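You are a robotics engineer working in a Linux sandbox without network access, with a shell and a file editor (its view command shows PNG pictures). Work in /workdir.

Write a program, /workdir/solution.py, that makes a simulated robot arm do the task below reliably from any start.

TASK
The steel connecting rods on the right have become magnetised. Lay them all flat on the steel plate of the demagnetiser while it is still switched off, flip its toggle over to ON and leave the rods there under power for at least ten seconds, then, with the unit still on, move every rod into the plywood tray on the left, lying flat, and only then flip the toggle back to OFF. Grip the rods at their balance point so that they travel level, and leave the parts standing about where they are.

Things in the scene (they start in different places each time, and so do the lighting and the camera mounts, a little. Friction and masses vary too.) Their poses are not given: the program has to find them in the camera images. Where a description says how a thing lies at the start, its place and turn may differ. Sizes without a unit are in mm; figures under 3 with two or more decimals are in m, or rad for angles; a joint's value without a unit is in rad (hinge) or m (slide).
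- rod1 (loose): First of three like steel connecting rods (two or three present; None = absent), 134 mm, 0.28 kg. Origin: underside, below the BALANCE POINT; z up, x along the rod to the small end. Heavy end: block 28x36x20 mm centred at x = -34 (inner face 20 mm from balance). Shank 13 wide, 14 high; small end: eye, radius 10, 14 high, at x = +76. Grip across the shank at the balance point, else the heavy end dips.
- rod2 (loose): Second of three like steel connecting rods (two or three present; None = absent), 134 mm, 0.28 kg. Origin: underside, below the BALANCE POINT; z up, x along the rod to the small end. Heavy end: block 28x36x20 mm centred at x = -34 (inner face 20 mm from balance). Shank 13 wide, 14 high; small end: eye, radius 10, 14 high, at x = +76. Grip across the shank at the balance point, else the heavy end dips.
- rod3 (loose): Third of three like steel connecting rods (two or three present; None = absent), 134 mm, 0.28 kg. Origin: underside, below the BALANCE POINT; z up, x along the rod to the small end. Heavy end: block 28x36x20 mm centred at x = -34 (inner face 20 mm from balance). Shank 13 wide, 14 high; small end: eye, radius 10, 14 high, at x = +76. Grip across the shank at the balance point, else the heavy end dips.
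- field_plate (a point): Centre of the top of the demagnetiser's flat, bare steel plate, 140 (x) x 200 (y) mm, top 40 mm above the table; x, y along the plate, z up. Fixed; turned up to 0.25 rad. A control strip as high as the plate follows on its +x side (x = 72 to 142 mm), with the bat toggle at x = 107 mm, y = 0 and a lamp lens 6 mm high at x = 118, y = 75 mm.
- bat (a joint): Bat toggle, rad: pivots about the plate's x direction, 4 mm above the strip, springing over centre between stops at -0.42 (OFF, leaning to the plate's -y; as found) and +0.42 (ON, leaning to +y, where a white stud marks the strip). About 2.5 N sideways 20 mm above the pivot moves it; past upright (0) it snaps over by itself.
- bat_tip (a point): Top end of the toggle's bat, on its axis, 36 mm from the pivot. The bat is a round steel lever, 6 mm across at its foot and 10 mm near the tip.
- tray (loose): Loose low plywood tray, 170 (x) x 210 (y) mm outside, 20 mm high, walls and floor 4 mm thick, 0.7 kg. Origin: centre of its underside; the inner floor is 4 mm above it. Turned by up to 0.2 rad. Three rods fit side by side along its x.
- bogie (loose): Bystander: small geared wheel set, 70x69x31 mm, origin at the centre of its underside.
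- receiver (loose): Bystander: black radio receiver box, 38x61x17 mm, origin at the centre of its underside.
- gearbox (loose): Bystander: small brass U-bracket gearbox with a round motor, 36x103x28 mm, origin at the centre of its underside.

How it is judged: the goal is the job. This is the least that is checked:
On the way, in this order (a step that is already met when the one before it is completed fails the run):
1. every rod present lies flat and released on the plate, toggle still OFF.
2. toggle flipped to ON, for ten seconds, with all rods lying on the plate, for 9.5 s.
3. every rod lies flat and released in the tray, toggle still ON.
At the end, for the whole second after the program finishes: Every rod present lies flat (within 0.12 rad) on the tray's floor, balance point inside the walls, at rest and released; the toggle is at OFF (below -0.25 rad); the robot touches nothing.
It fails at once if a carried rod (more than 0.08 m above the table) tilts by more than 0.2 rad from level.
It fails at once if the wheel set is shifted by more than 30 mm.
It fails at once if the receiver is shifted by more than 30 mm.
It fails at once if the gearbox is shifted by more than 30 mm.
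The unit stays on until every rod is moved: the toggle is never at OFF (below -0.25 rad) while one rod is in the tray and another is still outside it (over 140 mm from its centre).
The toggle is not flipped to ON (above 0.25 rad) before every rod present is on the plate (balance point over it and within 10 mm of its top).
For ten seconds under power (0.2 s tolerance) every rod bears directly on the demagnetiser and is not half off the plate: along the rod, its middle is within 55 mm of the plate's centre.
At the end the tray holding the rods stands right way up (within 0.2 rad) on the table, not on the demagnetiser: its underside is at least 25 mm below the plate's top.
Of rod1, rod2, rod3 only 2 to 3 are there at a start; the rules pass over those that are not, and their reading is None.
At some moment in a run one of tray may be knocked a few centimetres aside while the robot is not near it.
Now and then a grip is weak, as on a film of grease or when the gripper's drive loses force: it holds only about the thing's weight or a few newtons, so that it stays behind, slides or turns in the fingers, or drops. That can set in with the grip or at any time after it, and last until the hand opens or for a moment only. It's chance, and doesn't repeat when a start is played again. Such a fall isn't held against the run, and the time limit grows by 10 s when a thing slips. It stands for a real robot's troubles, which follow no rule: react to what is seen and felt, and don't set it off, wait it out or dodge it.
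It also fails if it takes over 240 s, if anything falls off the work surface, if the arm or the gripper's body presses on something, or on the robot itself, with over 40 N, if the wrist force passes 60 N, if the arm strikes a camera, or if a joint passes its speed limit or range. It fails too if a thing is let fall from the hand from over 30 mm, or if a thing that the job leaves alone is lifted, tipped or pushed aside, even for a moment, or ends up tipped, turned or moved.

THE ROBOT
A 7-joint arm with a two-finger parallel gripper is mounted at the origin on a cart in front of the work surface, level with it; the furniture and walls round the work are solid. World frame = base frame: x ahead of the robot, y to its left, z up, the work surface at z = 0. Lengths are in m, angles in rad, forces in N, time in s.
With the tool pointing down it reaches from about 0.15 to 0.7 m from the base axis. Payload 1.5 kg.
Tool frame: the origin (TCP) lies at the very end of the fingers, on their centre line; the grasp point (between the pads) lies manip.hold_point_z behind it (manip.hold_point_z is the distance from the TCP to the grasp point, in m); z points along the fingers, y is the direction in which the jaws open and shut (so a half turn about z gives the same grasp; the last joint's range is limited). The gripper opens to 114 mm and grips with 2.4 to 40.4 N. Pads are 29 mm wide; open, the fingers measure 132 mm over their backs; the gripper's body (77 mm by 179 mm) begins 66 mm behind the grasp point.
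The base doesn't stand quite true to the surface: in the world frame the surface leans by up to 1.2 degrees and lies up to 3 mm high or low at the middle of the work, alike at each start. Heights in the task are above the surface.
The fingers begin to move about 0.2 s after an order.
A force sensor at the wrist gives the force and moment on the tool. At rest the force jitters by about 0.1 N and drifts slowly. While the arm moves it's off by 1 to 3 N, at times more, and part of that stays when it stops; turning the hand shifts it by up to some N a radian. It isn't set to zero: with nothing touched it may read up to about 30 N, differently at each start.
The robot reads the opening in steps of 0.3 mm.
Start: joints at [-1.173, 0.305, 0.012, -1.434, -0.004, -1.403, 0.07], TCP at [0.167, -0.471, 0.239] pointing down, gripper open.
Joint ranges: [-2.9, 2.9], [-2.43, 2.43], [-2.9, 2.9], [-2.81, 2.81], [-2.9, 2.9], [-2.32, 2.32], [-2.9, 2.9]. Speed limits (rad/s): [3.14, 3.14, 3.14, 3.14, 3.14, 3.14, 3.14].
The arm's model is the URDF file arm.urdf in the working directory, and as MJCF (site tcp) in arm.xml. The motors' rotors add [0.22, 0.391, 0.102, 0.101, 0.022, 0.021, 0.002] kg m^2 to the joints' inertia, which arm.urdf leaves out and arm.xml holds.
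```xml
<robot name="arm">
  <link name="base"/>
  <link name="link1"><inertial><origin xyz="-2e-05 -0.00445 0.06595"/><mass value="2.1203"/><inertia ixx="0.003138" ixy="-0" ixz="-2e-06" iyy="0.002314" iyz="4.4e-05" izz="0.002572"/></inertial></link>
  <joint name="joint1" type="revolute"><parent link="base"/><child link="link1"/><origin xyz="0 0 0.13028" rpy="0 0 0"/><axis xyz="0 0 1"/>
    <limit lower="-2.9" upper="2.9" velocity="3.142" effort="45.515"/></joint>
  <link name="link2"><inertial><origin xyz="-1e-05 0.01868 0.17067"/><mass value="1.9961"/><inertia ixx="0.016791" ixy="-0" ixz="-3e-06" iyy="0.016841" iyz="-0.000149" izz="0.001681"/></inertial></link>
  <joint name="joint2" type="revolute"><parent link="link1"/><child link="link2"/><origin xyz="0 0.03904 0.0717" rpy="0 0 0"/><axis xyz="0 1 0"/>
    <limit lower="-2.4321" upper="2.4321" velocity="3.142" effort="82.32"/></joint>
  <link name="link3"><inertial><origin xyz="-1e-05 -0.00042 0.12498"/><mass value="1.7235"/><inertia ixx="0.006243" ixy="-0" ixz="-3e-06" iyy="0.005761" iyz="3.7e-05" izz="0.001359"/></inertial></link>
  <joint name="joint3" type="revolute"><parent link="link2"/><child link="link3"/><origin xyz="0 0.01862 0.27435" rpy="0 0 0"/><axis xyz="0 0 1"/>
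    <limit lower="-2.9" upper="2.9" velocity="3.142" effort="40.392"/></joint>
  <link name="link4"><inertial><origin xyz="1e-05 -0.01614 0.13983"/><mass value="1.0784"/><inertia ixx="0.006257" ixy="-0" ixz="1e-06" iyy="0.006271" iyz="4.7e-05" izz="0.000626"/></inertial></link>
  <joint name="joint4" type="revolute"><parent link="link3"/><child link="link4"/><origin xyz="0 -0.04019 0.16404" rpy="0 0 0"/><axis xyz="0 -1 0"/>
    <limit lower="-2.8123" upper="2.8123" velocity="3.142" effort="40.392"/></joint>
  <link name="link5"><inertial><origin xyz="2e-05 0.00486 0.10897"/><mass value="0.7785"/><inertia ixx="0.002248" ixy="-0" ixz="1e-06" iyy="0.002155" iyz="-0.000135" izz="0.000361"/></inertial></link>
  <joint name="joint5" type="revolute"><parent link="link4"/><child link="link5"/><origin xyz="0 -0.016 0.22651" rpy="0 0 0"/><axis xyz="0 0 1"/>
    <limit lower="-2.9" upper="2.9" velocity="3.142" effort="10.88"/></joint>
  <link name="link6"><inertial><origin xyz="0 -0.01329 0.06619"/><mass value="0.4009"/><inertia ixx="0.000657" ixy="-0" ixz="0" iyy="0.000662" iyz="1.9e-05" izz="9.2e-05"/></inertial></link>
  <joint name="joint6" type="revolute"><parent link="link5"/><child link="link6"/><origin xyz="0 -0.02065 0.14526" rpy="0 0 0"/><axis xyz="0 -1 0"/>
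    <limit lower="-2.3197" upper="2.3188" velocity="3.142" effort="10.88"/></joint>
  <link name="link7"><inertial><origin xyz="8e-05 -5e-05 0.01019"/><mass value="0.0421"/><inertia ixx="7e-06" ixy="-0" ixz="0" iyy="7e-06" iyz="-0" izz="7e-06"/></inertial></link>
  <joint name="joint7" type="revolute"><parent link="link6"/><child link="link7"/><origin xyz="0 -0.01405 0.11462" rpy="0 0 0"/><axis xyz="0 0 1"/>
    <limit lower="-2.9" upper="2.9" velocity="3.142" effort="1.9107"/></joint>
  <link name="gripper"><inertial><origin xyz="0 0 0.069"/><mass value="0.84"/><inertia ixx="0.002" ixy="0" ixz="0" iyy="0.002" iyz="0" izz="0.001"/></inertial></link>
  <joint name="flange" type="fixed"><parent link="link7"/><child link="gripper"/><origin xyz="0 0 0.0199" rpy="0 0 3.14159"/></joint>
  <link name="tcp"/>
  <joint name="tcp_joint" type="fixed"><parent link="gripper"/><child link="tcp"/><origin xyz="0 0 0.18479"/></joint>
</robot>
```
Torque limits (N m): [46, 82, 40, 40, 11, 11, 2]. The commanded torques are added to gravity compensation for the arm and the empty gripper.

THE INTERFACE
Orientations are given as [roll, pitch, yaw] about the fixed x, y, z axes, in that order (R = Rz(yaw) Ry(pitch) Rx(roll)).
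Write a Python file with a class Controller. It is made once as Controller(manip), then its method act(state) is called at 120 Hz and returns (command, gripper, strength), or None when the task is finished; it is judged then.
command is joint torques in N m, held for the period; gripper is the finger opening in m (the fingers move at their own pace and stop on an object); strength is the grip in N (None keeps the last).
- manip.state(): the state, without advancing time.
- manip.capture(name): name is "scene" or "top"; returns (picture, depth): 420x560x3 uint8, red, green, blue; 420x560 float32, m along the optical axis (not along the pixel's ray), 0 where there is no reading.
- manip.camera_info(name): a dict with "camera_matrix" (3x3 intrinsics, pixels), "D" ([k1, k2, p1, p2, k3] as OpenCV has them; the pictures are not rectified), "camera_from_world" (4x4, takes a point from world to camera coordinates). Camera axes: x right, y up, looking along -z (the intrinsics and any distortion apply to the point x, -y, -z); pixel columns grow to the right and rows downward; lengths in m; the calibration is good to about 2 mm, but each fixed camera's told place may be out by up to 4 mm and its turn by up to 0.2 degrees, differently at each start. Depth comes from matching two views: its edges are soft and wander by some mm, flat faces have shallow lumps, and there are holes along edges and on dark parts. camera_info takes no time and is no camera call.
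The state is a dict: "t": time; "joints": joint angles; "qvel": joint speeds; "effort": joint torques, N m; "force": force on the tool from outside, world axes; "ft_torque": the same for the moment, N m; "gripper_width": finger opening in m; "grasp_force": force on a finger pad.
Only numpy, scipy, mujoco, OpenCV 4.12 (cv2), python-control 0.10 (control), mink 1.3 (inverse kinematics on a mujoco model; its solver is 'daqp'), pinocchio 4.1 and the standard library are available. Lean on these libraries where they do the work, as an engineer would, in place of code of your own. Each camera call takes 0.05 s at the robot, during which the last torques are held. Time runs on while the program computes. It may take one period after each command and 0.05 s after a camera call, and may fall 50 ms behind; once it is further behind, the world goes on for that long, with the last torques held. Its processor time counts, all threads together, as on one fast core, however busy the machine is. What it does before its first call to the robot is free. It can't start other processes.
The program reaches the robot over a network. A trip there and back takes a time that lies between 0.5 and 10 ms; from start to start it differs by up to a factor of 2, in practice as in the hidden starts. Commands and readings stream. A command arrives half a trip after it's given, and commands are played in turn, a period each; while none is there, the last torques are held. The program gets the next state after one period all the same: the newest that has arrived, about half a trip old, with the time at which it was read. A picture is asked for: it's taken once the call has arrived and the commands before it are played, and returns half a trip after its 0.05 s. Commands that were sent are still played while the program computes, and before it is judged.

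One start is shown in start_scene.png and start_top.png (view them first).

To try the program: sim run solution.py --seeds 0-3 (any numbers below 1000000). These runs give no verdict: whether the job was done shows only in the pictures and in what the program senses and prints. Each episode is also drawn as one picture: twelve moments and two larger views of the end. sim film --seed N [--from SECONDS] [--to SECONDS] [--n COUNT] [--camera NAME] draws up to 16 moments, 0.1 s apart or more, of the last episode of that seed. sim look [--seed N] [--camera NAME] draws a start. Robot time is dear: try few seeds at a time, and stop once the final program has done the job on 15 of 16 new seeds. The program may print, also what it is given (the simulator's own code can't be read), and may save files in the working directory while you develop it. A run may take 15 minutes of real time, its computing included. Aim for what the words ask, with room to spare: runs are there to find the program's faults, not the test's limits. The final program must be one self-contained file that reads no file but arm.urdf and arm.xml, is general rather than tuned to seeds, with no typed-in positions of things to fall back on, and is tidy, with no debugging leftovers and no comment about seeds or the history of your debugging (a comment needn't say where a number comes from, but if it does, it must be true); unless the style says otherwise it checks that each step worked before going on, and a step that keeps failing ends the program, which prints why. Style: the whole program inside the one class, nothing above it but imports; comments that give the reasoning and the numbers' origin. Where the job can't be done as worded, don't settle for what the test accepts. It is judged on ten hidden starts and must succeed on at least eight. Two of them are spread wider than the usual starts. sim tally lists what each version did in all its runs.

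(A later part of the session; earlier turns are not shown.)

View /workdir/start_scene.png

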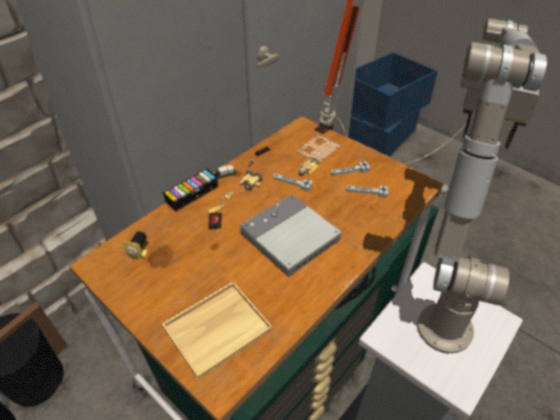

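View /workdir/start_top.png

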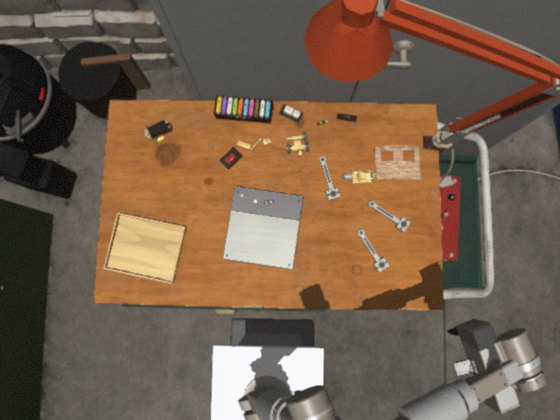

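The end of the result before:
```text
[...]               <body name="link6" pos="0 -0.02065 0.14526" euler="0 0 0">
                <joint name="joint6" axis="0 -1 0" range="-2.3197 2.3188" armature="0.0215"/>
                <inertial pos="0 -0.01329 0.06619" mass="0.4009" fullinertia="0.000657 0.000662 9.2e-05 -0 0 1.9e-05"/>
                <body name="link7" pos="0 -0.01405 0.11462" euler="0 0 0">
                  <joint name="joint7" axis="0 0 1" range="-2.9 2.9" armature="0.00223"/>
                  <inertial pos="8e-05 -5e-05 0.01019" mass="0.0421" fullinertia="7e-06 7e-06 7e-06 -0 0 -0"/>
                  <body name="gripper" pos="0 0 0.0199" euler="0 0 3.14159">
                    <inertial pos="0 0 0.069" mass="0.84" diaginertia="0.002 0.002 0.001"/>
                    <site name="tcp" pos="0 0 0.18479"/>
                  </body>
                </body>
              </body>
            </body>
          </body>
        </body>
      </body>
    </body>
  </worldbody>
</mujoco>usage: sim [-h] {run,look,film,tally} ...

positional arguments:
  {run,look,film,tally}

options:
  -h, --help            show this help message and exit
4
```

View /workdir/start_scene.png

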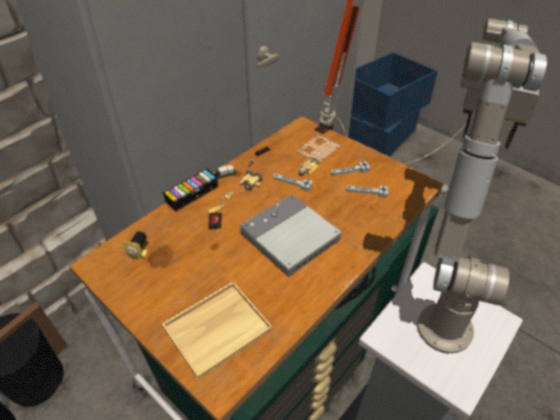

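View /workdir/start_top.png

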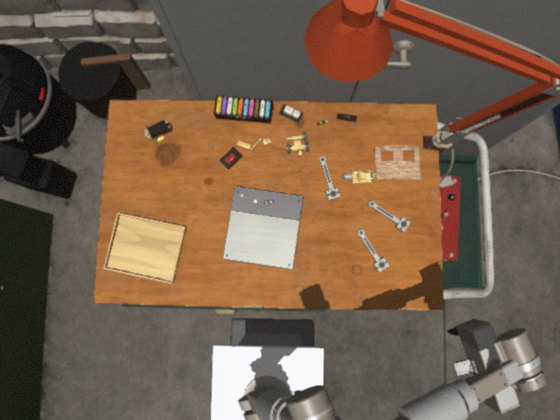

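```bash
cd /workdir; for c in run look film tally; do sim $c --help; done; ls pics; python -c "import matplotlib; print(matplotlib.__version__)"
mkdir -p data
cat > grab.py <<'E'
import numpy as np, pickle, os, time
class Controller:
    def __init__(s, m):
        s.m=m
        print(m.hold_point_z, [a for a in dir(m) if not a.startswith('_')])
    def act(s, st):
        m=s.m
        d={'st':st}
        for n in ('top','scene'):
            d[n]=[m.capture(n) for _ in range(4)]; d[n+'_info']=m.camera_info(n)
        print(st, m.state())
        k=int(abs(d['top_info']['camera_from_world'][0][3])*1e9)%1000000
        print('file',k)
        pickle.dump(d,open(f'/workdir/data/g{k}.pkl','wb'))
        return None
E
sim run grab.py --seeds 0-7
```

```text
usage: sim run [-h] [--seeds SEEDS] [--film] program

positional arguments:
  program

options:
  -h, --help     show this help message and exit
  --seeds SEEDS
  --film
usage: sim look [-h] [--seed SEED] [--camera CAMERA]

options:
  -h, --help       show this help message and exit
  --seed SEED
  --camera CAMERA
usage: sim film [-h] [--seed SEED] [--from START] [--to STOP] [--n N]
                [--camera CAMERA]

options:
  -h, --help       show this help message and exit
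  --seed SEED
  --from START
  --to STOP
  --n N
  --camera CAMERA
usage: sim tally [-h] [program]

positional arguments:
  program

options:
  -h, --help  show this help message and exit
3.11.2
seed 0: ran (1.71 s)
  peaks (forces smoothed over 0.04 s; joint_speed as a share of its limit): {'wrist_N': 1.48, 'joint_speed': 0.05}
  printed:
    0.0115 ['PlanningError', 'camera_info', 'capture', 'hold_point_z', 'state']
    {'t': 0.0, 'joints': array([-1.17299983e+00,  3.09179142e-01,  1.44163179e-02, -1.43854448e+00,
            2.73880311e-04, -1.40023381e+00,  6.84697223e-02]), 'qvel': array([-2.97501013e-03, -1.23884620e-03, -2.45450009e-03, -8.63620459e-05,
            1.35603408e-03,  4.54459044e-03,  3.94864290e-04]), 'effort': array([ -0.17496867, -15.28412621,  -0.65552748,   8.2746136 ,
            -0.35233673,  -0.0207305 ,   0.04296257]), 'force': array([  3.20903792,   6.15857274, -10.31502225]), 'ft_torque': array([ 0.1972072 , -0.01196304,  0.05109115]), 'grasp_force': 0.0, 'gripper_width': 0.114392} {'t': 0.4083, 'joints': array([-1.17100866e+00,  3.09251198e-01,  1.44715368e-02, -1.43856627e+00,
            5.69099577e-04, -1.39987158e+00,  6.79765698e-02]), 'qvel': array([ 0.0002163 , -0.00314382,  0.00217318,  0.00151079, -0.00044096,
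            0.00158546,  0.00035071]), 'effort': array([ -0.09755866, -15.81070409,  -0.7459075 ,   8.6424216 ,
            -0.37670628,  -0.04141441,   0.02443067]), 'force': array([  3.09621296,   5.8223427 , -10.30585809]), 'ft_torque': array([ 0.18669304, -0.03526749,  0.0720105 ]), 'grasp_force': 0.0, 'gripper_width': 0.114392}
    file 478260
seed 1: ran (1.71 s)
  peaks (forces smoothed over 0.04 s; joint_speed as a share of its limit): {'wrist_N': 1.48, 'joint_speed': 0.05}
  printed:
    0.0115 ['PlanningError', 'camera_info', 'capture', 'hold_point_z', 'state']
    {'t': 0.0, 'joints': array([-1.17297715e+00,  3.09199934e-01,  1.43846789e-02, -1.43856706e+00,
            2.80289099e-04, -1.40017380e+00,  6.84248799e-02]), 'qvel': array([-0.00254286, -0.00014133,  0.00318377,  0.00247023,  0.001727  ,
            0.00230138,  0.00124153]), 'effort': array([-1.68702196e-01, -1.52374977e+01, -6.33111460e-01,  8.33011962e+00,
           -3.10800644e-01, -2.82188995e-03,  4.22324951e-02]), 'force': array([ 0.91457224, -5.87770526, -2.66004493]), 'ft_torque': array([ 0.01910929, -0.01559193,  0.01393364]), 'grasp_force': 0.0, 'gripper_width': 0.114392} {'t': 0.4083, 'joints': array([-1.17105532e+00,  3.09258945e-01,  1.44423764e-02, -1.43857554e+00,
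            5.87580294e-04, -1.39984634e+00,  6.79644776e-02]), 'qvel': array([-0.00071034, -0.00062874, -0.00047671,  0.00190261, -0.00077961,
            0.00318598, -0.00122757]), 'effort': array([ -0.14057933, -15.74836456,  -0.65293688,   8.60163765,
            -0.42506593,  -0.07014124,  -0.01859596]), 'force': array([ 1.30622334, -5.84693478, -2.56731011]), 'ft_torque': array([ 0.00110726, -0.03015055,  0.00214177]), 'grasp_force': 0.0, 'gripper_width': 0.114392}
    file 884337
seed 2: ran (1.71 s)
  peaks (forces smoothed over 0.04 s; joint_speed as a share of its limit): {'wrist_N': 1.48, 'joint_speed': 0.05}
  printed:
    0.0115 ['PlanningError', 'camera_info', 'capture', 'hold_point_z', 'state']
    {'t': 0.0, 'joints': array([-1.17294661e+00,  3.09200711e-01,  1.43992702e-02, -1.43854659e+00,
            2.55606232e-04, -1.40015560e+00,  6.84399994e-02]), 'qvel': array([ 0.00182248,  0.00103778,  0.00176403, -0.00224084,  0.00136218,
            0.00079347,  0.00032801]), 'effort': array([-1.75809864e-01, -1.52802974e+01, -7.02801451e-01,  8.27410499e+00,
           -3.39562349e-01, -1.75658931e-02, -7.47353042e-03]), 'force': array([-0.2400137 , -2.23437957, -8.8538186 ]), 'ft_torque': array([ 0.05260394, -0.12616265,  0.02824917]), 'grasp_force': 0.0, 'gripper_width': 0.114392} {'t': 0.4083, 'joints': array([-1.17104498e+00,  3.09243534e-01,  1.44663335e-02, -1.43857950e+00,
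            5.79025591e-04, -1.39982912e+00,  6.79462808e-02]), 'qvel': array([ 0.00096717, -0.00103465, -0.00051207,  0.00208009, -0.00062275,
           -0.0002473 ,  0.00156962]), 'effort': array([ -0.10184886, -15.76679571,  -0.66552372,   8.60010802,
            -0.35766491,  -0.06034553,   0.05110132]), 'force': array([-0.07262402, -2.24639459, -9.14815693]), 'ft_torque': array([ 0.04420981, -0.16414237,  0.03458401]), 'grasp_force': 0.0, 'gripper_width': 0.114392}
    file 661446
seed 3: ran (1.71 s)
  peaks (forces smoothed over 0.04 s; joint_speed as a share of its limit): {'wrist_N': 1.48, 'joint_speed': 0.05}
  printed:
    0.0115 ['PlanningError', 'camera_info', 'capture', 'hold_point_z', 'state']
    {'t': 0.0, 'joints': array([-1.17296861e+00,  3.09196628e-01,  1.43766106e-02, -1.43854917e+00,
            3.10823338e-04, -1.40018576e+00,  6.84471532e-02]), 'qvel': array([ 2.79871898e-04,  1.62103708e-03, -5.90205688e-04, -1.55276276e-03,
           -6.95864557e-05, -1.73997184e-03, -5.73764143e-05]), 'effort': array([-1.28469776e-01, -1.52603854e+01, -6.78457221e-01,  8.23152138e+00,
           -3.40774606e-01,  9.49846255e-03,  5.19640639e-02]), 'force': array([ 2.90887441e+00, -1.59410791e-03,  2.91383927e-01]), 'ft_torque': array([-0.00619613, -0.04298215,  0.01542195]), 'grasp_force': 0.0, 'gripper_width': 0.114392} {'t': 0.4083, 'joints': array([-1.17104468e+00,  3.09262878e-01,  1.44598150e-02, -1.43858019e+00,
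            5.46428205e-04, -1.39988372e+00,  6.79384432e-02]), 'qvel': array([-1.02509719e-03,  7.19802040e-04,  1.10652128e-03, -9.15280613e-04,
           -2.57798465e-03, -1.53316804e-05,  6.95292191e-04]), 'effort': array([ -0.12362088, -15.74547531,  -0.6846755 ,   8.58971363,
            -0.39974305,  -0.07370386,  -0.01819521]), 'force': array([ 3.30781344, -0.14680504, -0.06928021]), 'ft_torque': array([-0.02847282, -0.06956291,  0.02558891]), 'grasp_force': 0.0, 'gripper_width': 0.114392}
    file 268846
seed 4: ran (1.71 s)
  peaks (forces smoothed over 0.04 s; joint_speed as a share of its limit): {'wrist_N': 1.48, 'joint_speed': 0.05}
  printed:
    0.0115 ['PlanningError', 'camera_info', 'capture', 'hold_point_z', 'state']
    {'t': 0.0, 'joints': array([-1.17297180e+00,  3.09200889e-01,  1.43928638e-02, -1.43853098e+00,
            2.85021588e-04, -1.40018730e+00,  6.83979212e-02]), 'qvel': array([-8.74196780e-04, -1.32726687e-03, -1.36373600e-03,  6.10615757e-04,
            1.06384650e-03, -5.33819370e-04, -6.50387739e-05]), 'effort': array([ -0.15907641, -15.31803406,  -0.69549679,   8.28265611,
            -0.36198649,   0.04381959,  -0.01876928]), 'force': array([-7.25098987, -0.61564793, -2.18803324]), 'ft_torque': array([-0.01850387,  0.18888476,  0.07127105]), 'grasp_force': 0.0, 'gripper_width': 0.114392} {'t': 0.4083, 'joints': array([-1.17101625e+00,  3.09238562e-01,  1.44810073e-02, -1.43861687e+00,
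            5.61476439e-04, -1.39987080e+00,  6.79329732e-02]), 'qvel': array([ 0.0009363 , -0.00048375, -0.000957  ,  0.00090064, -0.00142875,
            0.00060972, -0.0014923 ]), 'effort': array([ -0.13535613, -15.80343064,  -0.67008554,   8.56557597,
            -0.34821456,  -0.04544361,   0.07766583]), 'force': array([-6.82333191, -0.3515259 , -2.07708005]), 'ft_torque': array([-0.03193993,  0.16561019,  0.04800063]), 'grasp_force': 0.0, 'gripper_width': 0.114392}
    file 289704
seed 5: ran (1.71 s)
  peaks (forces smoothed over 0.04 s; joint_speed as a share of its limit): {'wrist_N': 1.48, 'joint_speed': 0.05}
  printed:
    0.0115 ['PlanningError', 'camera_info', 'capture', 'hold_point_z', 'state']
    {'t': 0.0, 'joints': array([-1.17296691e+00,  3.09176833e-01,  1.43869647e-02, -1.43858377e+00,
            2.89331337e-04, -1.40021581e+00,  6.83910499e-02]), 'qvel': array([-0.00146926, -0.00263456,  0.00089167, -0.00013243,  0.00123306,
           -0.0036691 , -0.00177846]), 'effort': array([ -0.13962778, -15.32935933,  -0.65276103,   8.21005855,
            -0.37040072,  -0.02914601,   0.06199096]), 'force': array([ 1.405456  , -7.24232058, -1.417479  ]), 'ft_torque': array([-0.49157187, -0.04899587, -0.21291595]), 'grasp_force': 0.0, 'gripper_width': 0.114392} {'t': 0.4083, 'joints': array([-1.17105146e+00,  3.09246922e-01,  1.44419699e-02, -1.43859165e+00,
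            5.65148744e-04, -1.39985427e+00,  6.79271959e-02]), 'qvel': array([-1.33867473e-03,  3.12045168e-03, -4.75225708e-04, -1.25370043e-03,
           -4.60179445e-05, -2.69906221e-03,  2.74257094e-03]), 'effort': array([-1.37231386e-01, -1.57744931e+01, -6.82156051e-01,  8.61815628e+00,
           -3.58025459e-01,  6.65696804e-03, -5.83672458e-03]), 'force': array([ 2.20367007, -7.21989161, -1.51665007]), 'ft_torque': array([-0.49140979, -0.12338956, -0.22153707]), 'grasp_force': 0.0, 'gripper_width': 0.114392}
    file 542154
seed 6: ran (1.71 s)
  peaks (forces smoothed over 0.04 s; joint_speed as a share of its limit): {'wrist_N': 1.48, 'joint_speed': 0.05}
  printed:
    0.0115 ['PlanningError', 'camera_info', 'capture', 'hold_point_z', 'state']
    {'t': 0.0, 'joints': array([-1.17300187e+00,  3.09173107e-01,  1.43861453e-02, -1.43855891e+00,
            2.48066655e-04, -1.40015952e+00,  6.84303030e-02]), 'qvel': array([ 0.00017507, -0.00155862, -0.00095006,  0.00082921,  0.00053191,
           -0.00071437,  0.00021483]), 'effort': array([-1.19533178e-01, -1.52399140e+01, -6.53537535e-01,  8.28297831e+00,
           -3.91004665e-01,  6.33525823e-03,  9.67738072e-03]), 'force': array([-3.21096811,  8.19844117,  0.91187504]), 'ft_torque': array([ 0.25874001,  0.12781566, -0.2366409 ]), 'grasp_force': 0.0, 'gripper_width': 0.114392} {'t': 0.4083, 'joints': array([-1.17102457e+00,  3.09273729e-01,  1.44890015e-02, -1.43859763e+00,
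            5.69198603e-04, -1.39986564e+00,  6.79467358e-02]), 'qvel': array([-0.00085719,  0.00155015, -0.00072153,  0.0011777 , -0.00158782,
           -0.00206267, -0.00220084]), 'effort': array([-1.59555135e-01, -1.57728194e+01, -6.92729045e-01,  8.63899301e+00,
           -4.66547868e-01, -3.13626607e-03, -4.48076563e-02]), 'force': array([-2.95053502,  8.21867893,  0.82558637]), 'ft_torque': array([ 0.23813833,  0.09219808, -0.24369949]), 'grasp_force': 0.0, 'gripper_width': 0.114392}
    file 983305
seed 7: ran (1.71 s)
  peaks (forces smoothed over 0.04 s; joint_speed as a share of its limit): {'wrist_N': 1.48, 'joint_speed': 0.05}
  printed:
    0.0115 ['PlanningError', 'camera_info', 'capture', 'hold_point_z', 'state']
    {'t': 0.0, 'joints': array([-1.17299356e+00,  3.09201663e-01,  1.43813114e-02, -1.43859248e+00,
            2.85204475e-04, -1.40020846e+00,  6.84291105e-02]), 'qvel': array([ 0.00011403,  0.00024449,  0.00241819, -0.00178004,  0.00101943,
            0.00121433, -0.00117172]), 'effort': array([ -0.0792916 , -15.31262987,  -0.73108794,   8.32612808,
            -0.36541488,  -0.0708609 ,   0.04638967]), 'force': array([ 1.72359722, -5.75733912,  0.6364242 ]), 'ft_torque': array([-0.14455648, -0.04159459, -0.04106636]), 'grasp_force': 0.0, 'gripper_width': 0.114392} {'t': 0.4083, 'joints': array([-1.17103268e+00,  3.09275204e-01,  1.44545533e-02, -1.43857789e+00,
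            5.98706652e-04, -1.39982584e+00,  6.79248152e-02]), 'qvel': array([ 0.0022262 , -0.00140456, -0.00262186, -0.00064103, -0.00144585,
            0.00246555, -0.00049688]), 'effort': array([ -0.03817027, -15.853227  ,  -0.72845977,   8.53586544,
            -0.31289179,  -0.0195594 ,   0.05862286]), 'force': array([ 2.24486878, -5.79373438,  0.59664922]), 'ft_torque': array([-0.13955889, -0.07321026, -0.05724045]), 'grasp_force': 0.0, 'gripper_width': 0.114392}
    file 738469
8 run
```

```bash
cd /workdir; ls -la data pics; i=0; for k in 478260 884337 661446 268846 289704 542154 983305 738469; do mv data/g$k.pkl data/s$i.pkl; i=$((i+1)); done; ls data
python -c "
import pickle,numpy as np
np.set_printoptions(precision=4,suppress=True)
for s in (0,1):
  d=pickle.load(open(f'data/s{s}.pkl','rb'))
  for n in ('top','scene'):
    print(d[n+'_info']); print(np.linalg.inv(d[n+'_info']['camera_from_world'])[:3,3])
"
```

```text
data:
total 102952
drwxr-xr-x 2 agent agent     4096 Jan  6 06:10 .
drwxr-xr-x 5 agent agent     4096 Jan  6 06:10 ..
-rw-r--r-- 1 agent agent 13173409 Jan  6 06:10 g268846.pkl
-rw-r--r-- 1 agent agent 13173409 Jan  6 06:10 g289704.pkl
-rw-r--r-- 1 agent agent 13173409 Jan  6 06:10 g478260.pkl
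-rw-r--r-- 1 agent agent 13173409 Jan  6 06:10 g542154.pkl
-rw-r--r-- 1 agent agent 13173409 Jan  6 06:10 g661446.pkl
-rw-r--r-- 1 agent agent 13173409 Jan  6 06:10 g738469.pkl
-rw-r--r-- 1 agent agent 13173409 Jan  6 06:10 g884337.pkl
-rw-r--r-- 1 agent agent 13173409 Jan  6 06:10 g983305.pkl

pics:
total 8
drwxr-xr-x 2 agent agent 4096 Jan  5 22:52 .
drwxr-xr-x 5 agent agent 4096 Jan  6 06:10 ..
s0.pkl
s1.pkl
s2.pkl
s3.pkl
s4.pkl
s5.pkl
s6.pkl
s7.pkl
{'camera_matrix': array([[467.8633,   0.    , 274.3557],
       [  0.    , 467.8633, 204.4375],
       [  0.    ,   0.    ,   1.    ]]), 'D': array([-0.0996,  0.    ,  0.    ,  0.    ,  0.    ]), 'camera_from_world': array([[ 0.004 , -1.    , -0.0014, -0.0165],
       [ 0.9867,  0.0037,  0.1628, -0.5639],
       [-0.1628, -0.0021,  0.9867, -1.2959],
       [ 0.    ,  0.    ,  0.    ,  1.    ]])}
[ 0.3455 -0.0171  1.3704]
{'camera_matrix': array([[438.7409,   0.    , 282.943 ],
       [  0.    , 438.7409, 206.2538],
       [  0.    ,   0.    ,   1.    ]]), 'D': array([-0.1245,  0.    ,  0.    ,  0.    ,  0.    ]), 'camera_from_world': array([[-0.7859, -0.6178, -0.0266,  0.3891],
       [ 0.4087, -0.5511,  0.7275, -0.2903],
       [-0.4641,  0.5609,  0.6856, -1.0464],
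       [ 0.    ,  0.    ,  0.    ,  1.    ]])}
[-0.0612  0.6673  0.9389]
{'camera_matrix': array([[467.8633,   0.    , 274.3557],
       [  0.    , 467.8633, 204.4375],
       [  0.    ,   0.    ,   1.    ]]), 'D': array([-0.0996,  0.    ,  0.    ,  0.    ,  0.    ]), 'camera_from_world': array([[-0.0192, -0.9998,  0.0015, -0.0239],
       [ 0.9902, -0.0189,  0.1383, -0.534 ],
       [-0.1383,  0.0042,  0.9904, -1.3061],
       [ 0.    ,  0.    ,  0.    ,  1.    ]])}
[ 0.3478 -0.0285  1.3674]
{'camera_matrix': array([[438.7409,   0.    , 282.943 ],
       [  0.    , 438.7409, 206.2538],
       [  0.    ,   0.    ,   1.    ]]), 'D': array([-0.1245,  0.    ,  0.    ,  0.    ,  0.    ]), 'camera_from_world': array([[-0.7566, -0.6538, -0.011 ,  0.4235],
       [ 0.4422, -0.5239,  0.728 , -0.3078],
       [-0.4817,  0.5459,  0.6855, -1.043 ],
       [ 0.    ,  0.    ,  0.    ,  1.    ]])}
[-0.0459  0.685   0.9437]
```

```bash
cd /workdir; cat > viz.py <<'E'
import pickle,numpy as np,cv2,sys
import matplotlib; matplotlib.use('Agg'); import matplotlib.pyplot as plt
def cloud(info,dep):
    v,u=np.mgrid[:420,:560]
    n=cv2.undistortPoints(np.stack([u,v],-1).reshape(-1,1,2).astype(np.float64),info['camera_matrix'],info['D']).reshape(420,560,2)
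    T=np.linalg.inv(info['camera_from_world'])
    r=np.stack([n[...,0],-n[...,1],-np.ones((420,560))],-1)@T[:3,:3].T
    return T[:3,3]+r*dep[...,None]
def proj(info,P):
    T=info['camera_from_world'];c=P@T[:3,:3].T+T[:3,3];x=c[...,0]/-c[...,2];y=c[...,1]/c[...,2]
    f=1+info['D'][0]*(x*x+y*y);K=info['camera_matrix']
    return (K[0,0]*x*f+K[0,2]).astype('f4'),(K[1,1]*y*f+K[1,2]).astype('f4')
def load(s,n):
    d=pickle.load(open(f'data/s{s}.pkl','rb'))
    im=np.mean([a for a,b in d[n]],0); D=np.array([b for a,b in d[n]]); c=(D>0).sum(0)
    dep=np.where(c>0,D.sum(0)/np.maximum(c,1),np.nan)
    return im,dep,d[n+'_info'],D
def plane(P):
    p=P.reshape(-1,3);p=p[(p[:,0]>.25)&(p[:,0]<.75)&(abs(p[:,1])<.45)&(abs(p[:,2])<.03)]
    A=np.c_[p[:,:2],np.ones(len(p))];k=np.ones(len(p),bool)
    for t in (.01,.005,.003,.003,.003): c=np.linalg.lstsq(A[k],p[k,2],rcond=None)[0];k=abs(A@c-p[:,2])<t
    return c,np.std((A@c-p[:,2])[k])
if __name__=='__main__':
  s=int(sys.argv[1])
  fig,ax=plt.subplots(2,2,figsize=(20,13))
  for i,n in enumerate(('top','scene')):
    im,dep,info,D=load(s,n);P=cloud(info,dep);c,sd=plane(P);print(c,sd,np.median(D.std(0)))
    H=P[...,2]-P[...,0]*c[0]-P[...,1]*c[1]-c[2]
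    sl=np.s_[85:320,85:455] if n=='top' else np.s_[110:390,90:450]
    ax[i,0].imshow(im[sl]/255,interpolation='bicubic');ax[i,1].imshow(H[sl],vmin=-.005,vmax=.06,cmap='turbo')
  plt.tight_layout();plt.savefig('v.png',dpi=90)
  for s in range(8):
    print([ (plane(cloud(load(s,n)[2],load(s,n)[1]))[0]@np.array([[1,0,.45],[0,1,0],[0,0,1]])).round(4) for n in ('top','scene')])
  t=[cv2.resize(load(s,'top')[0][85:320,85:455].astype('u1'),None,fx=1.7,fy=1.7,interpolation=cv2.INTER_CUBIC) for s in range(8)]+[None]
  t[-1]=t[0]*0
  cv2.imwrite('all.png',np.vstack([np.hstack(t[i:i+3]) for i in (0,3,6)])[...,::-1])
E
python viz.py 0
```

View /workdir/v.png

View /workdir/all.png

```text
[ 0.0060618   0.00603748 -0.00684016] 0.0016132544226269971 0.0037647542
[ 0.00355706  0.00841097 -0.00203131] 0.0015982639930232536 0.0032286593
[array([ 0.0061,  0.006 , -0.0041]), array([ 0.0036,  0.0084, -0.0004])]
[array([ 0.0084,  0.0064, -0.0025]), array([ 0.0064,  0.0069, -0.0008])]
[array([ 0.0118,  0.0061, -0.0001]), array([ 0.0136,  0.0086, -0.0087])]
[array([ 0.0055,  0.0032, -0.0075]), array([0.0076, 0.0029, 0.0013])]
[array([ 0.0057,  0.0046, -0.0051]), array([0.0057, 0.0042, 0.0012])]
[array([ 0.004 ,  0.0043, -0.0021]), array([0.0058, 0.0056, 0.0022])]
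[array([0.0081, 0.0032, 0.0009]), array([ 0.0094,  0.0057, -0.0019])]
[array([0.0154, 0.0066, 0.0006]), array([ 0.0094,  0.0057, -0.0014])]
```

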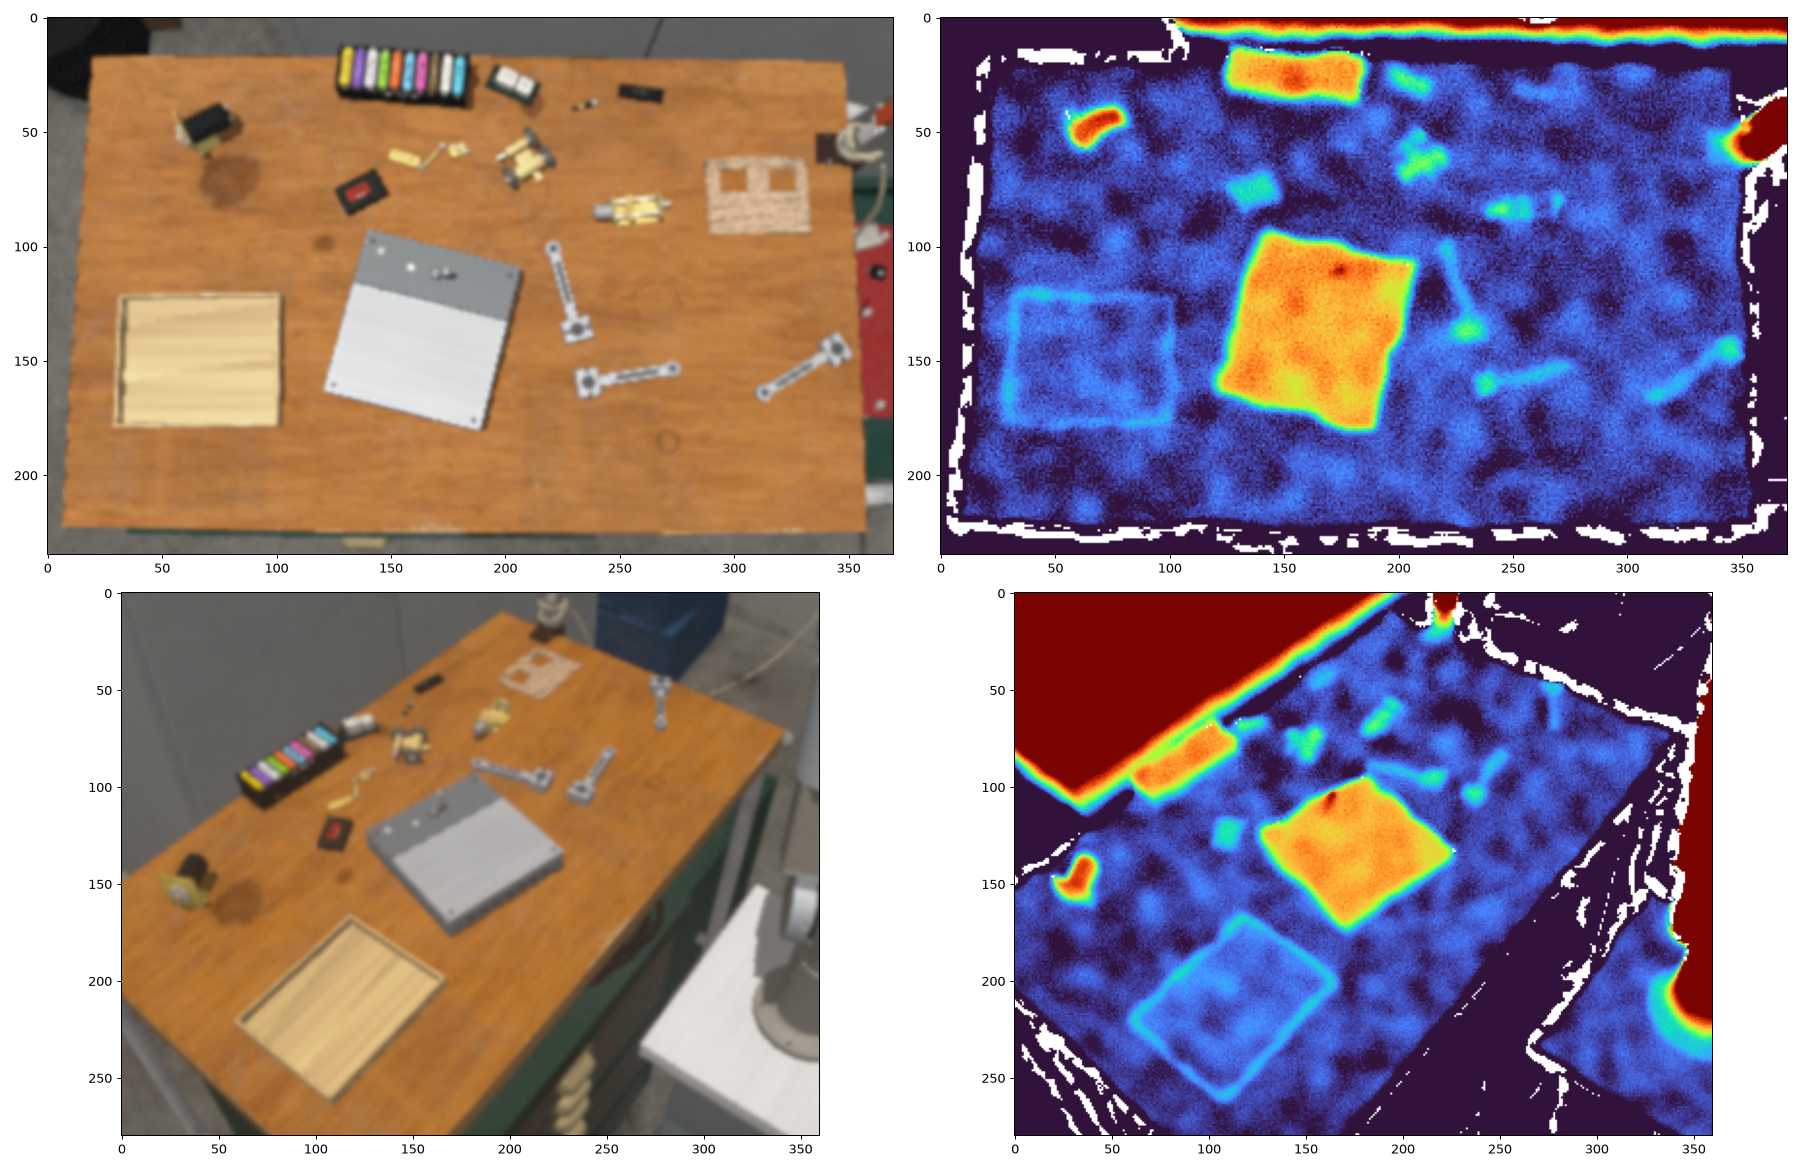

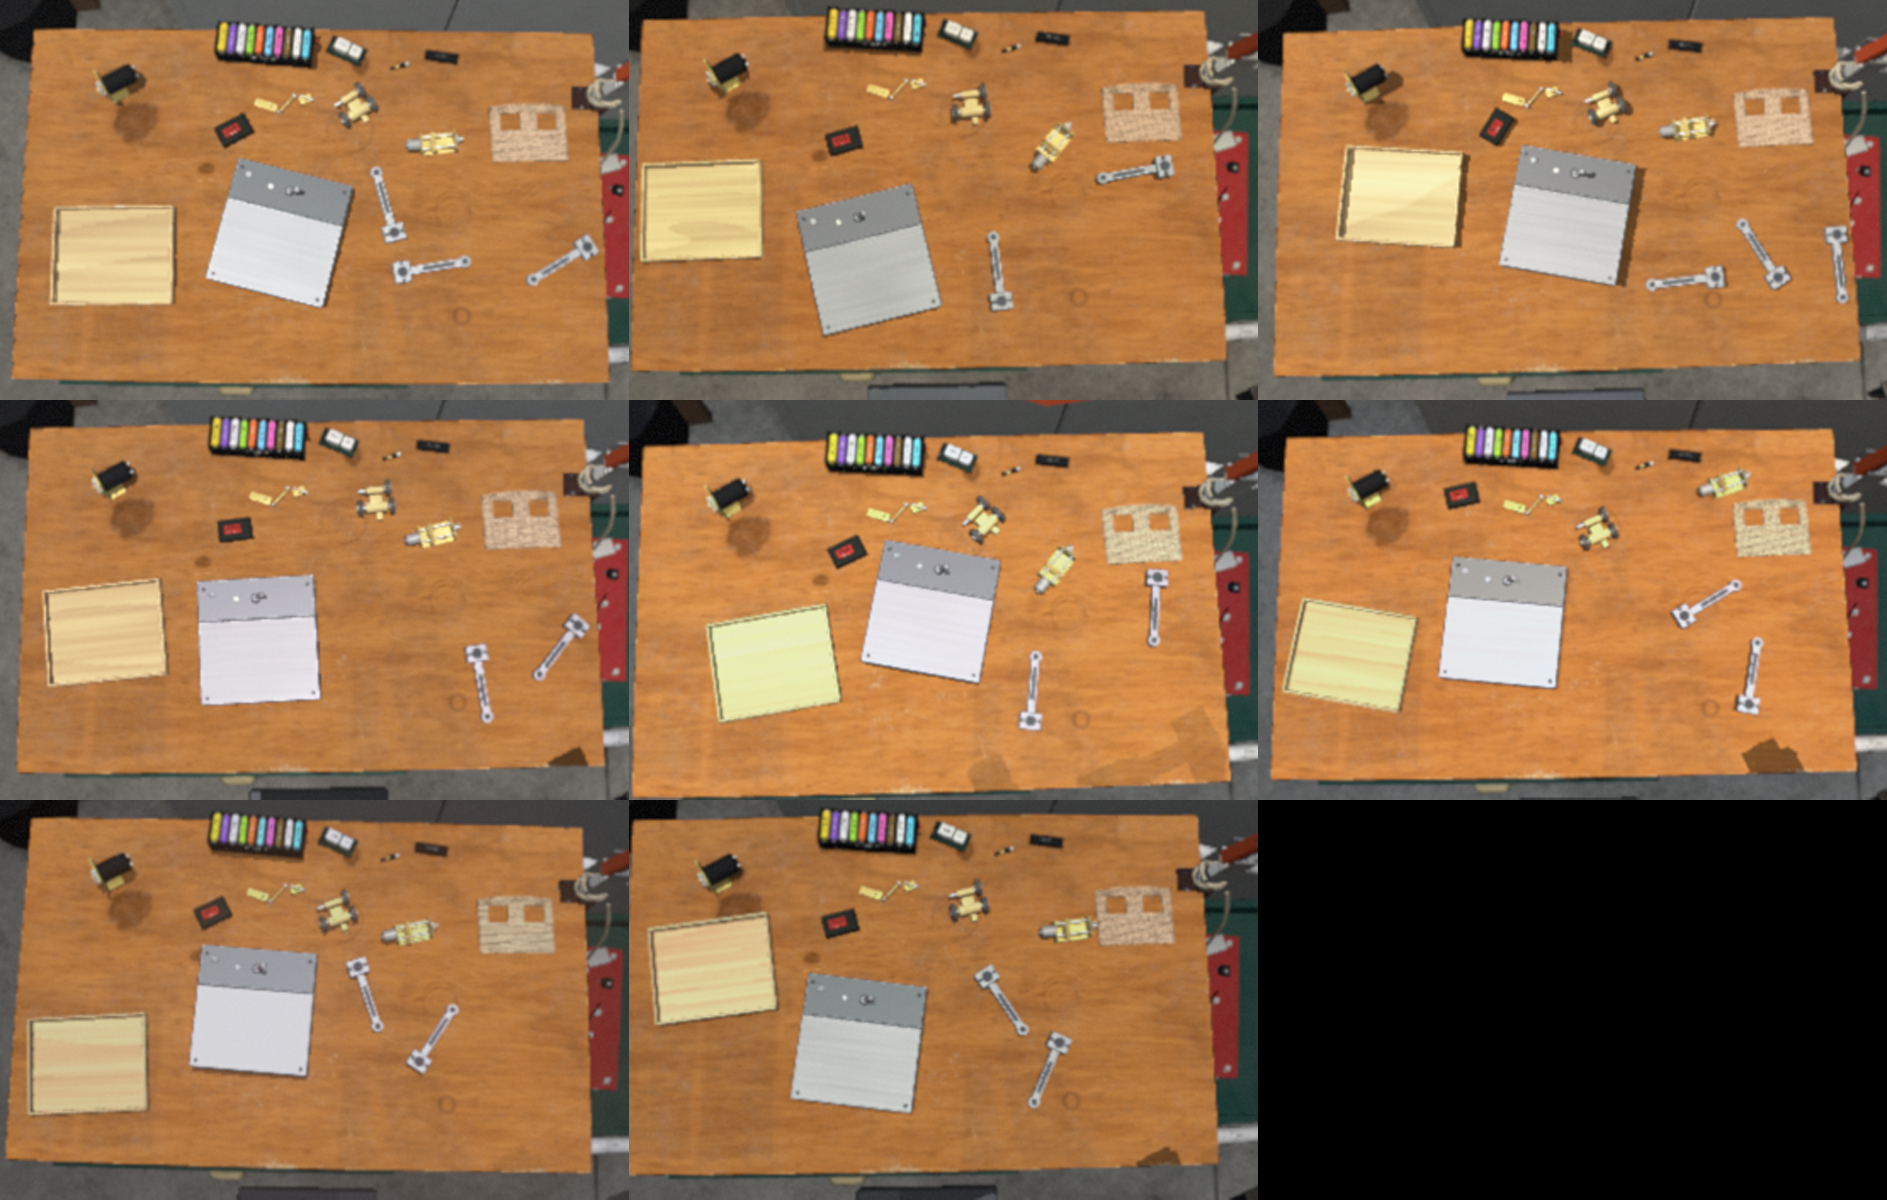

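```bash
cd /workdir; cat > z.py <<'E'
from viz import *
rows=[]
for s in (0,2):
  r=[]
  for n in ('top','scene'):
    im,dep,info,D=load(s,n);P=cloud(info,dep);c,sd=plane(P)
    X,Y=np.meshgrid(np.arange(.6,.25,-.0008),np.arange(.15,-.58,-.0008),indexing='ij')
    r.append(cv2.remap(im.astype('f4'),*proj(info,np.stack([X,Y,c[0]*X+c[1]*Y+c[2]+.015],-1)),cv2.INTER_CUBIC))
    if s==0:
      p=P.reshape(-1,3);p=p[(p[:,2]>.1)&(p[:,0]>.35)&(p[:,0]<.8)&(abs(p[:,1])<.8)]
      for z in np.arange(.1,1.1,.1):
        k=p[(p[:,2]>z)&(p[:,2]<z+.1)]
        if len(k)>5: print(n,round(z,1),len(k),np.percentile(k,1,axis=0).round(2),np.percentile(k,99,axis=0).round(2))
  rows.append(np.hstack(r))
cv2.imwrite('v.png',np.vstack(rows)[...,::-1].clip(0,255).astype('u1'))
E
python z.py
cat > ident.py <<'E'
import numpy as np, pickle, mujoco
class Controller:
    def __init__(s, m):
        s.m=m; s.M=mujoco.MjModel.from_xml_path('arm.xml'); s.d=mujoco.MjData(s.M); s.M.opt.gravity[:]=0
        s.log=[]; s.q0=None; s.I=np.zeros(7)
    def act(s, st):
        if s.q0 is None: s.q0=st['joints'].copy()
        t=st['t']; A=np.array([1.0,-.15,.2,-.1,.3,-.2,1.2])
        q=s.q0.copy();v=np.zeros(7);a=np.zeros(7)
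        for t0,T,k in ((1,1.5,1),(4,3,-.4),(8,2,-.02),(11,1.2,-.58)):
            u=np.clip((t-t0)/T,0,1)
            q+=k*A*(10*u**3-15*u**4+6*u**5);v+=k*A*30*u*u*(1-u)**2/T;a+=k*A*(60*u-180*u*u+120*u**3)/T/T
        s.d.qpos[:]=st['joints'];s.d.qvel[:]=v;mujoco.mj_forward(s.M,s.d);M=np.zeros((7,7))
        for i in range(7): mujoco.mj_mulM(s.M,s.d,M[i],np.eye(7)[i])
        e=q-st['joints'];s.I+=e/120
        tau=M@(a+400*e+32*(v-st['qvel'])+1500*s.I)+s.d.qfrc_bias
        s.log.append((st,q,v,tau,M@a+s.d.qfrc_bias))
        if t>14:
            print(np.diag(M));pickle.dump(s.log,open('/workdir/data/id.pkl','wb'));return None
        return tau,(0.114 if t<2 else 0.0 if t<8 else .04),20
E
sim run ident.py --seeds 0
cat > pl.py <<'E'
from viz import *
L=pickle.load(open('data/id.pkl','rb'));g=lambda k:np.array([l[0][k] for l in L]);t=g('t');q,v,tau,ff=[np.array([l[i] for l in L]) for i in (1,2,3,4)]
fig,ax=plt.subplots(7,3,figsize=(20,14))
for j in range(7):
    ax[j,0].plot(t,(q-g('joints'))[:,j]);ax[j,1].plot(g('qvel')[:,j],(tau-ff)[:,j],'.-',ms=2,lw=.3)
ax[0,2].plot(t,g('force')-g('force')[0]);ax[1,2].plot(t,g('ft_torque')-g('ft_torque')[0]);ax[2,2].plot(t,g('gripper_width'));ax[3,2].plot(t,g('grasp_force'));ax[4,2].plot(np.diff(t));ax[5,2].plot(t,tau)
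plt.tight_layout();plt.savefig('p.png',dpi=85)
E
python pl.py; ls pics
```

View /workdir/v.png

View /workdir/p.png

```text
top 0.1 430 [ 0.74 -0.6   0.1 ] [ 0.79 -0.5   0.2 ]
top 0.2 486 [ 0.75 -0.65  0.2 ] [ 0.79 -0.51  0.3 ]
top 0.3 580 [ 0.75 -0.65  0.3 ] [ 0.79 -0.54  0.4 ]
top 0.4 670 [ 0.74 -0.64  0.4 ] [ 0.8  -0.11  0.5 ]
top 0.5 1646 [ 0.7  -0.59  0.5 ] [ 0.8  -0.08  0.6 ]
top 0.6 6578 [ 0.69 -0.43  0.6 ] [ 0.79 -0.08  0.7 ]
top 0.7 2086 [ 0.73 -0.26  0.7 ] [ 0.78 -0.12  0.75]
scene 0.1 347 [ 0.73 -0.59  0.1 ] [ 0.79 -0.49  0.2 ]
scene 0.2 359 [ 0.74 -0.66  0.2 ] [ 0.78 -0.52  0.3 ]
scene 0.3 393 [ 0.74 -0.71  0.3 ] [ 0.8  -0.55  0.4 ]
scene 0.4 253 [ 0.74 -0.68  0.4 ] [ 0.78 -0.58  0.47]
seed 0: ran (15.36 s, 0.05 s of it while the program computed)
  peaks (forces smoothed over 0.04 s; joint_speed as a share of its limit): {'wrist_N': 2.85, 'joint_speed': 0.54}
  printed:
    [0.84923677 1.64544107 0.45860078 0.46137722 0.06250999 0.06137433
     0.003237  ]
seed 0 drawn, picture: /workdir/pics/film_9_0.png
1 run
film_9_0.png
```

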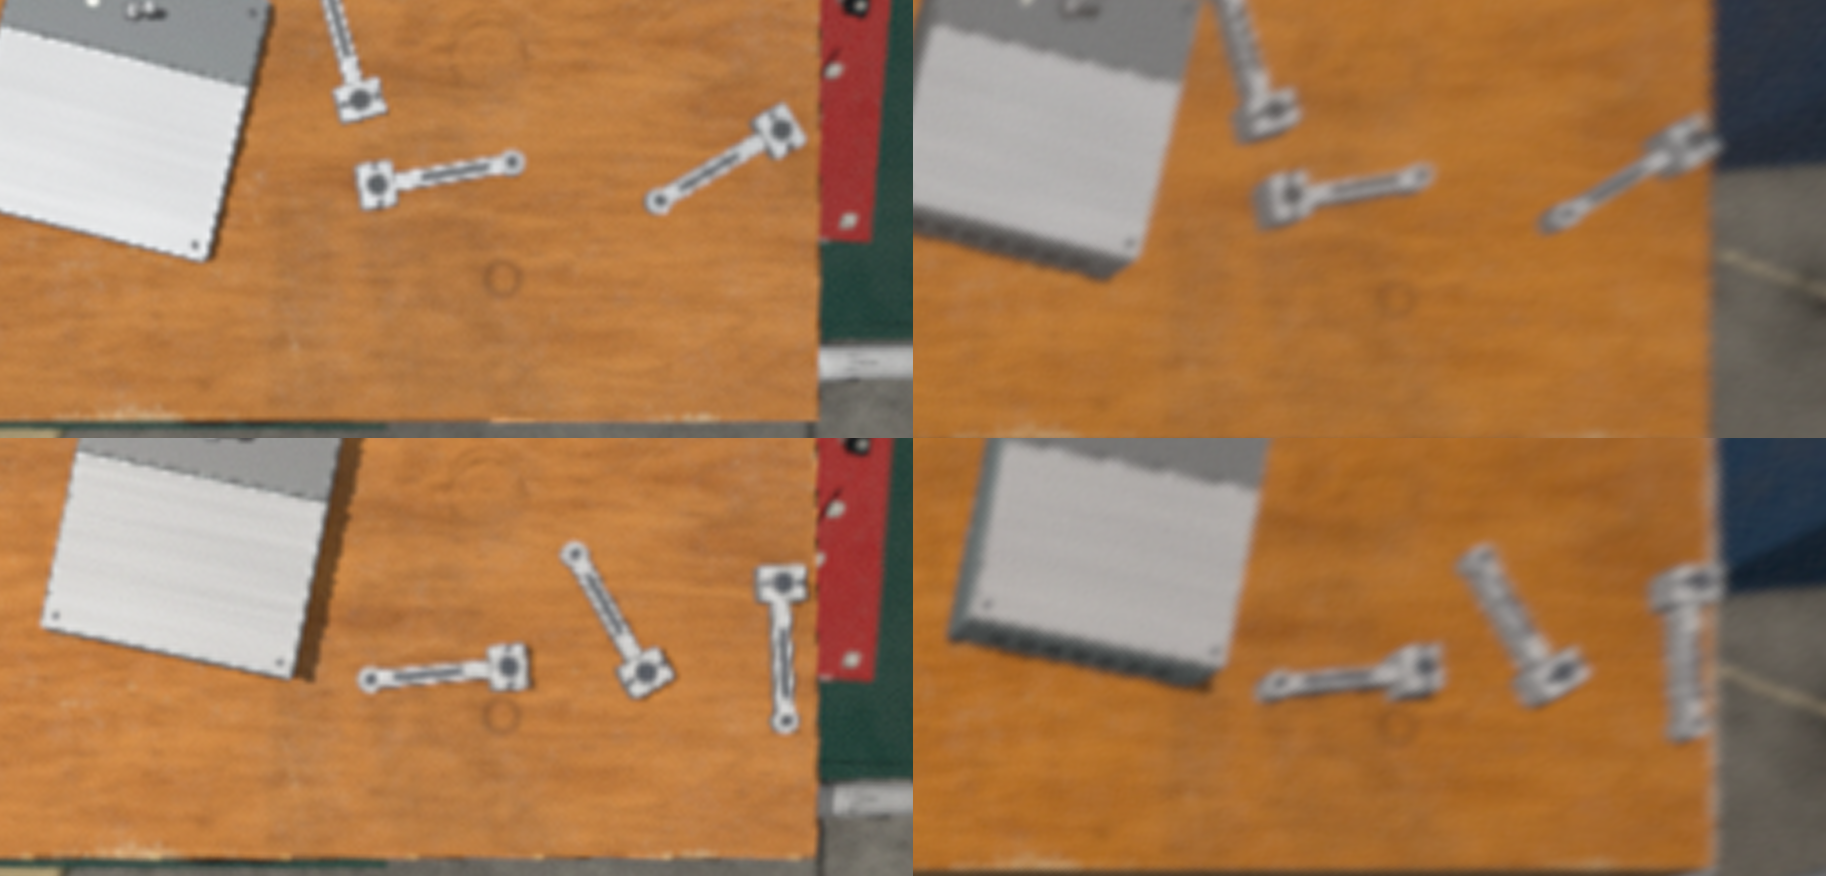

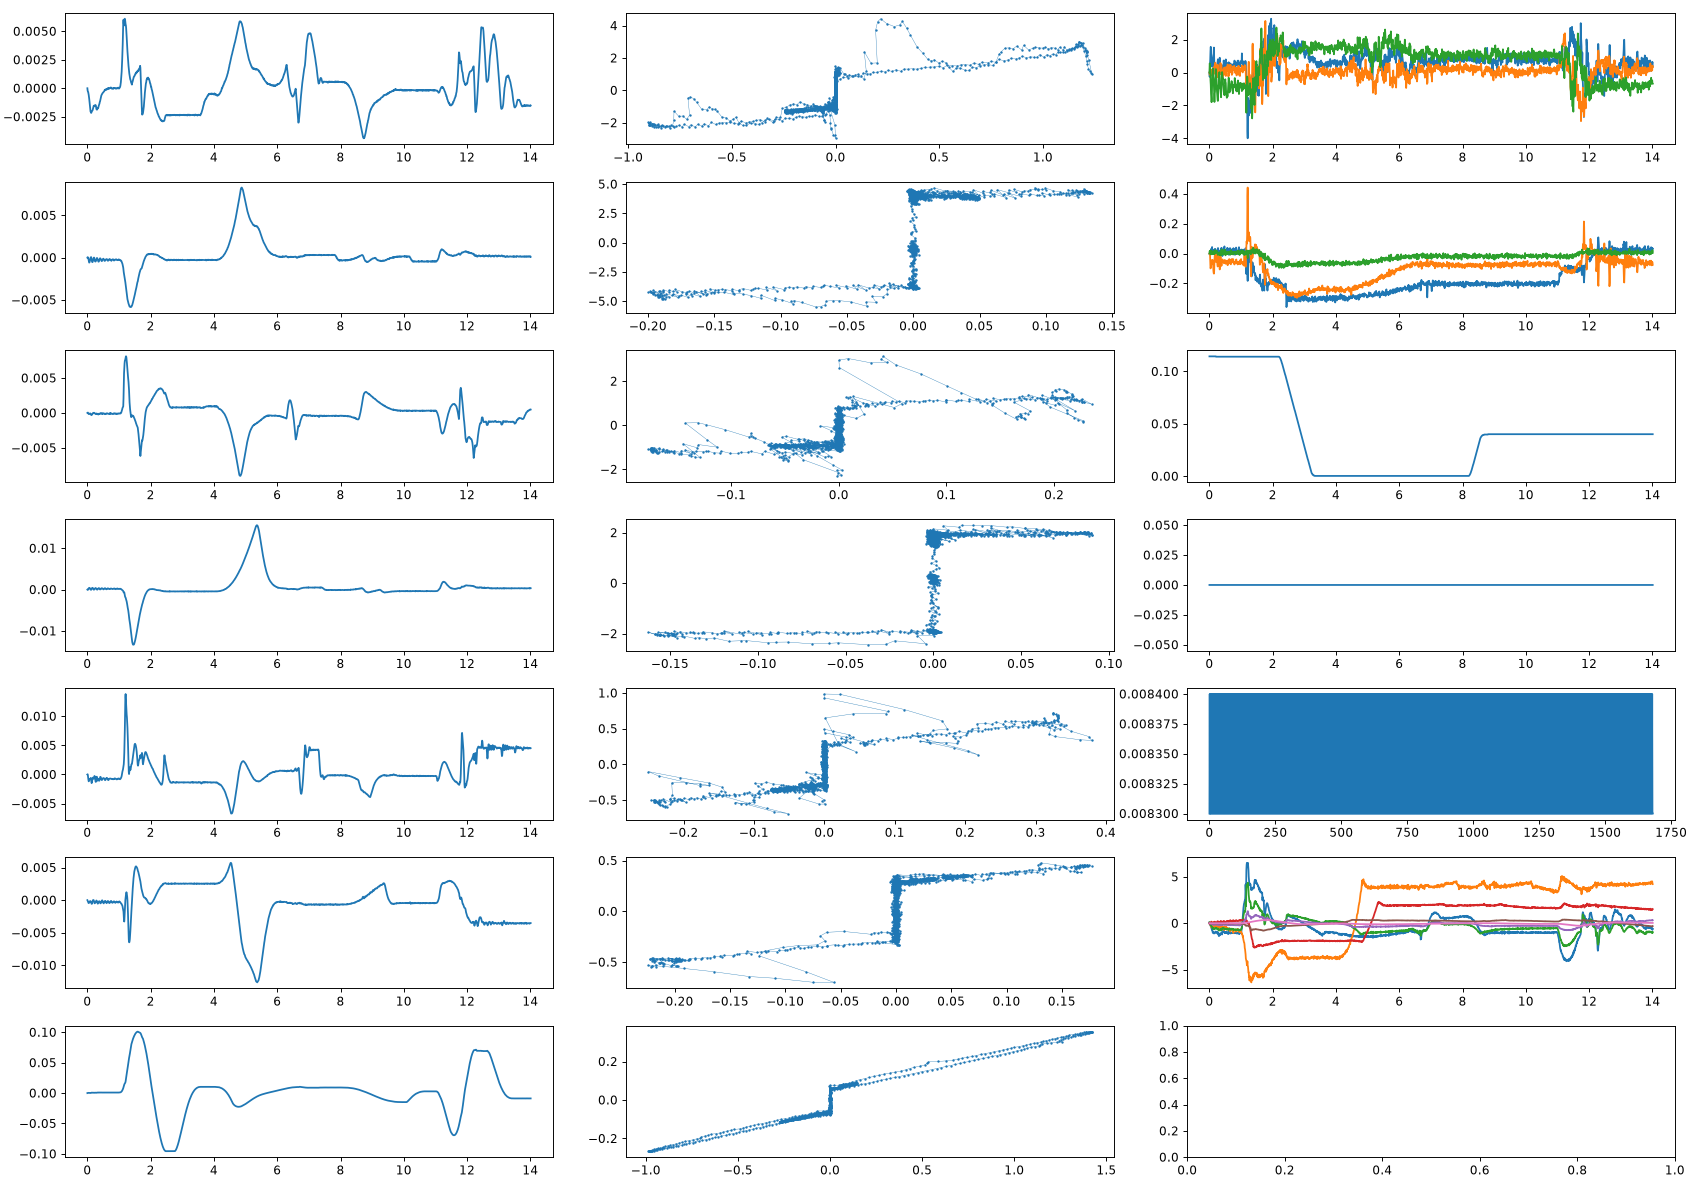

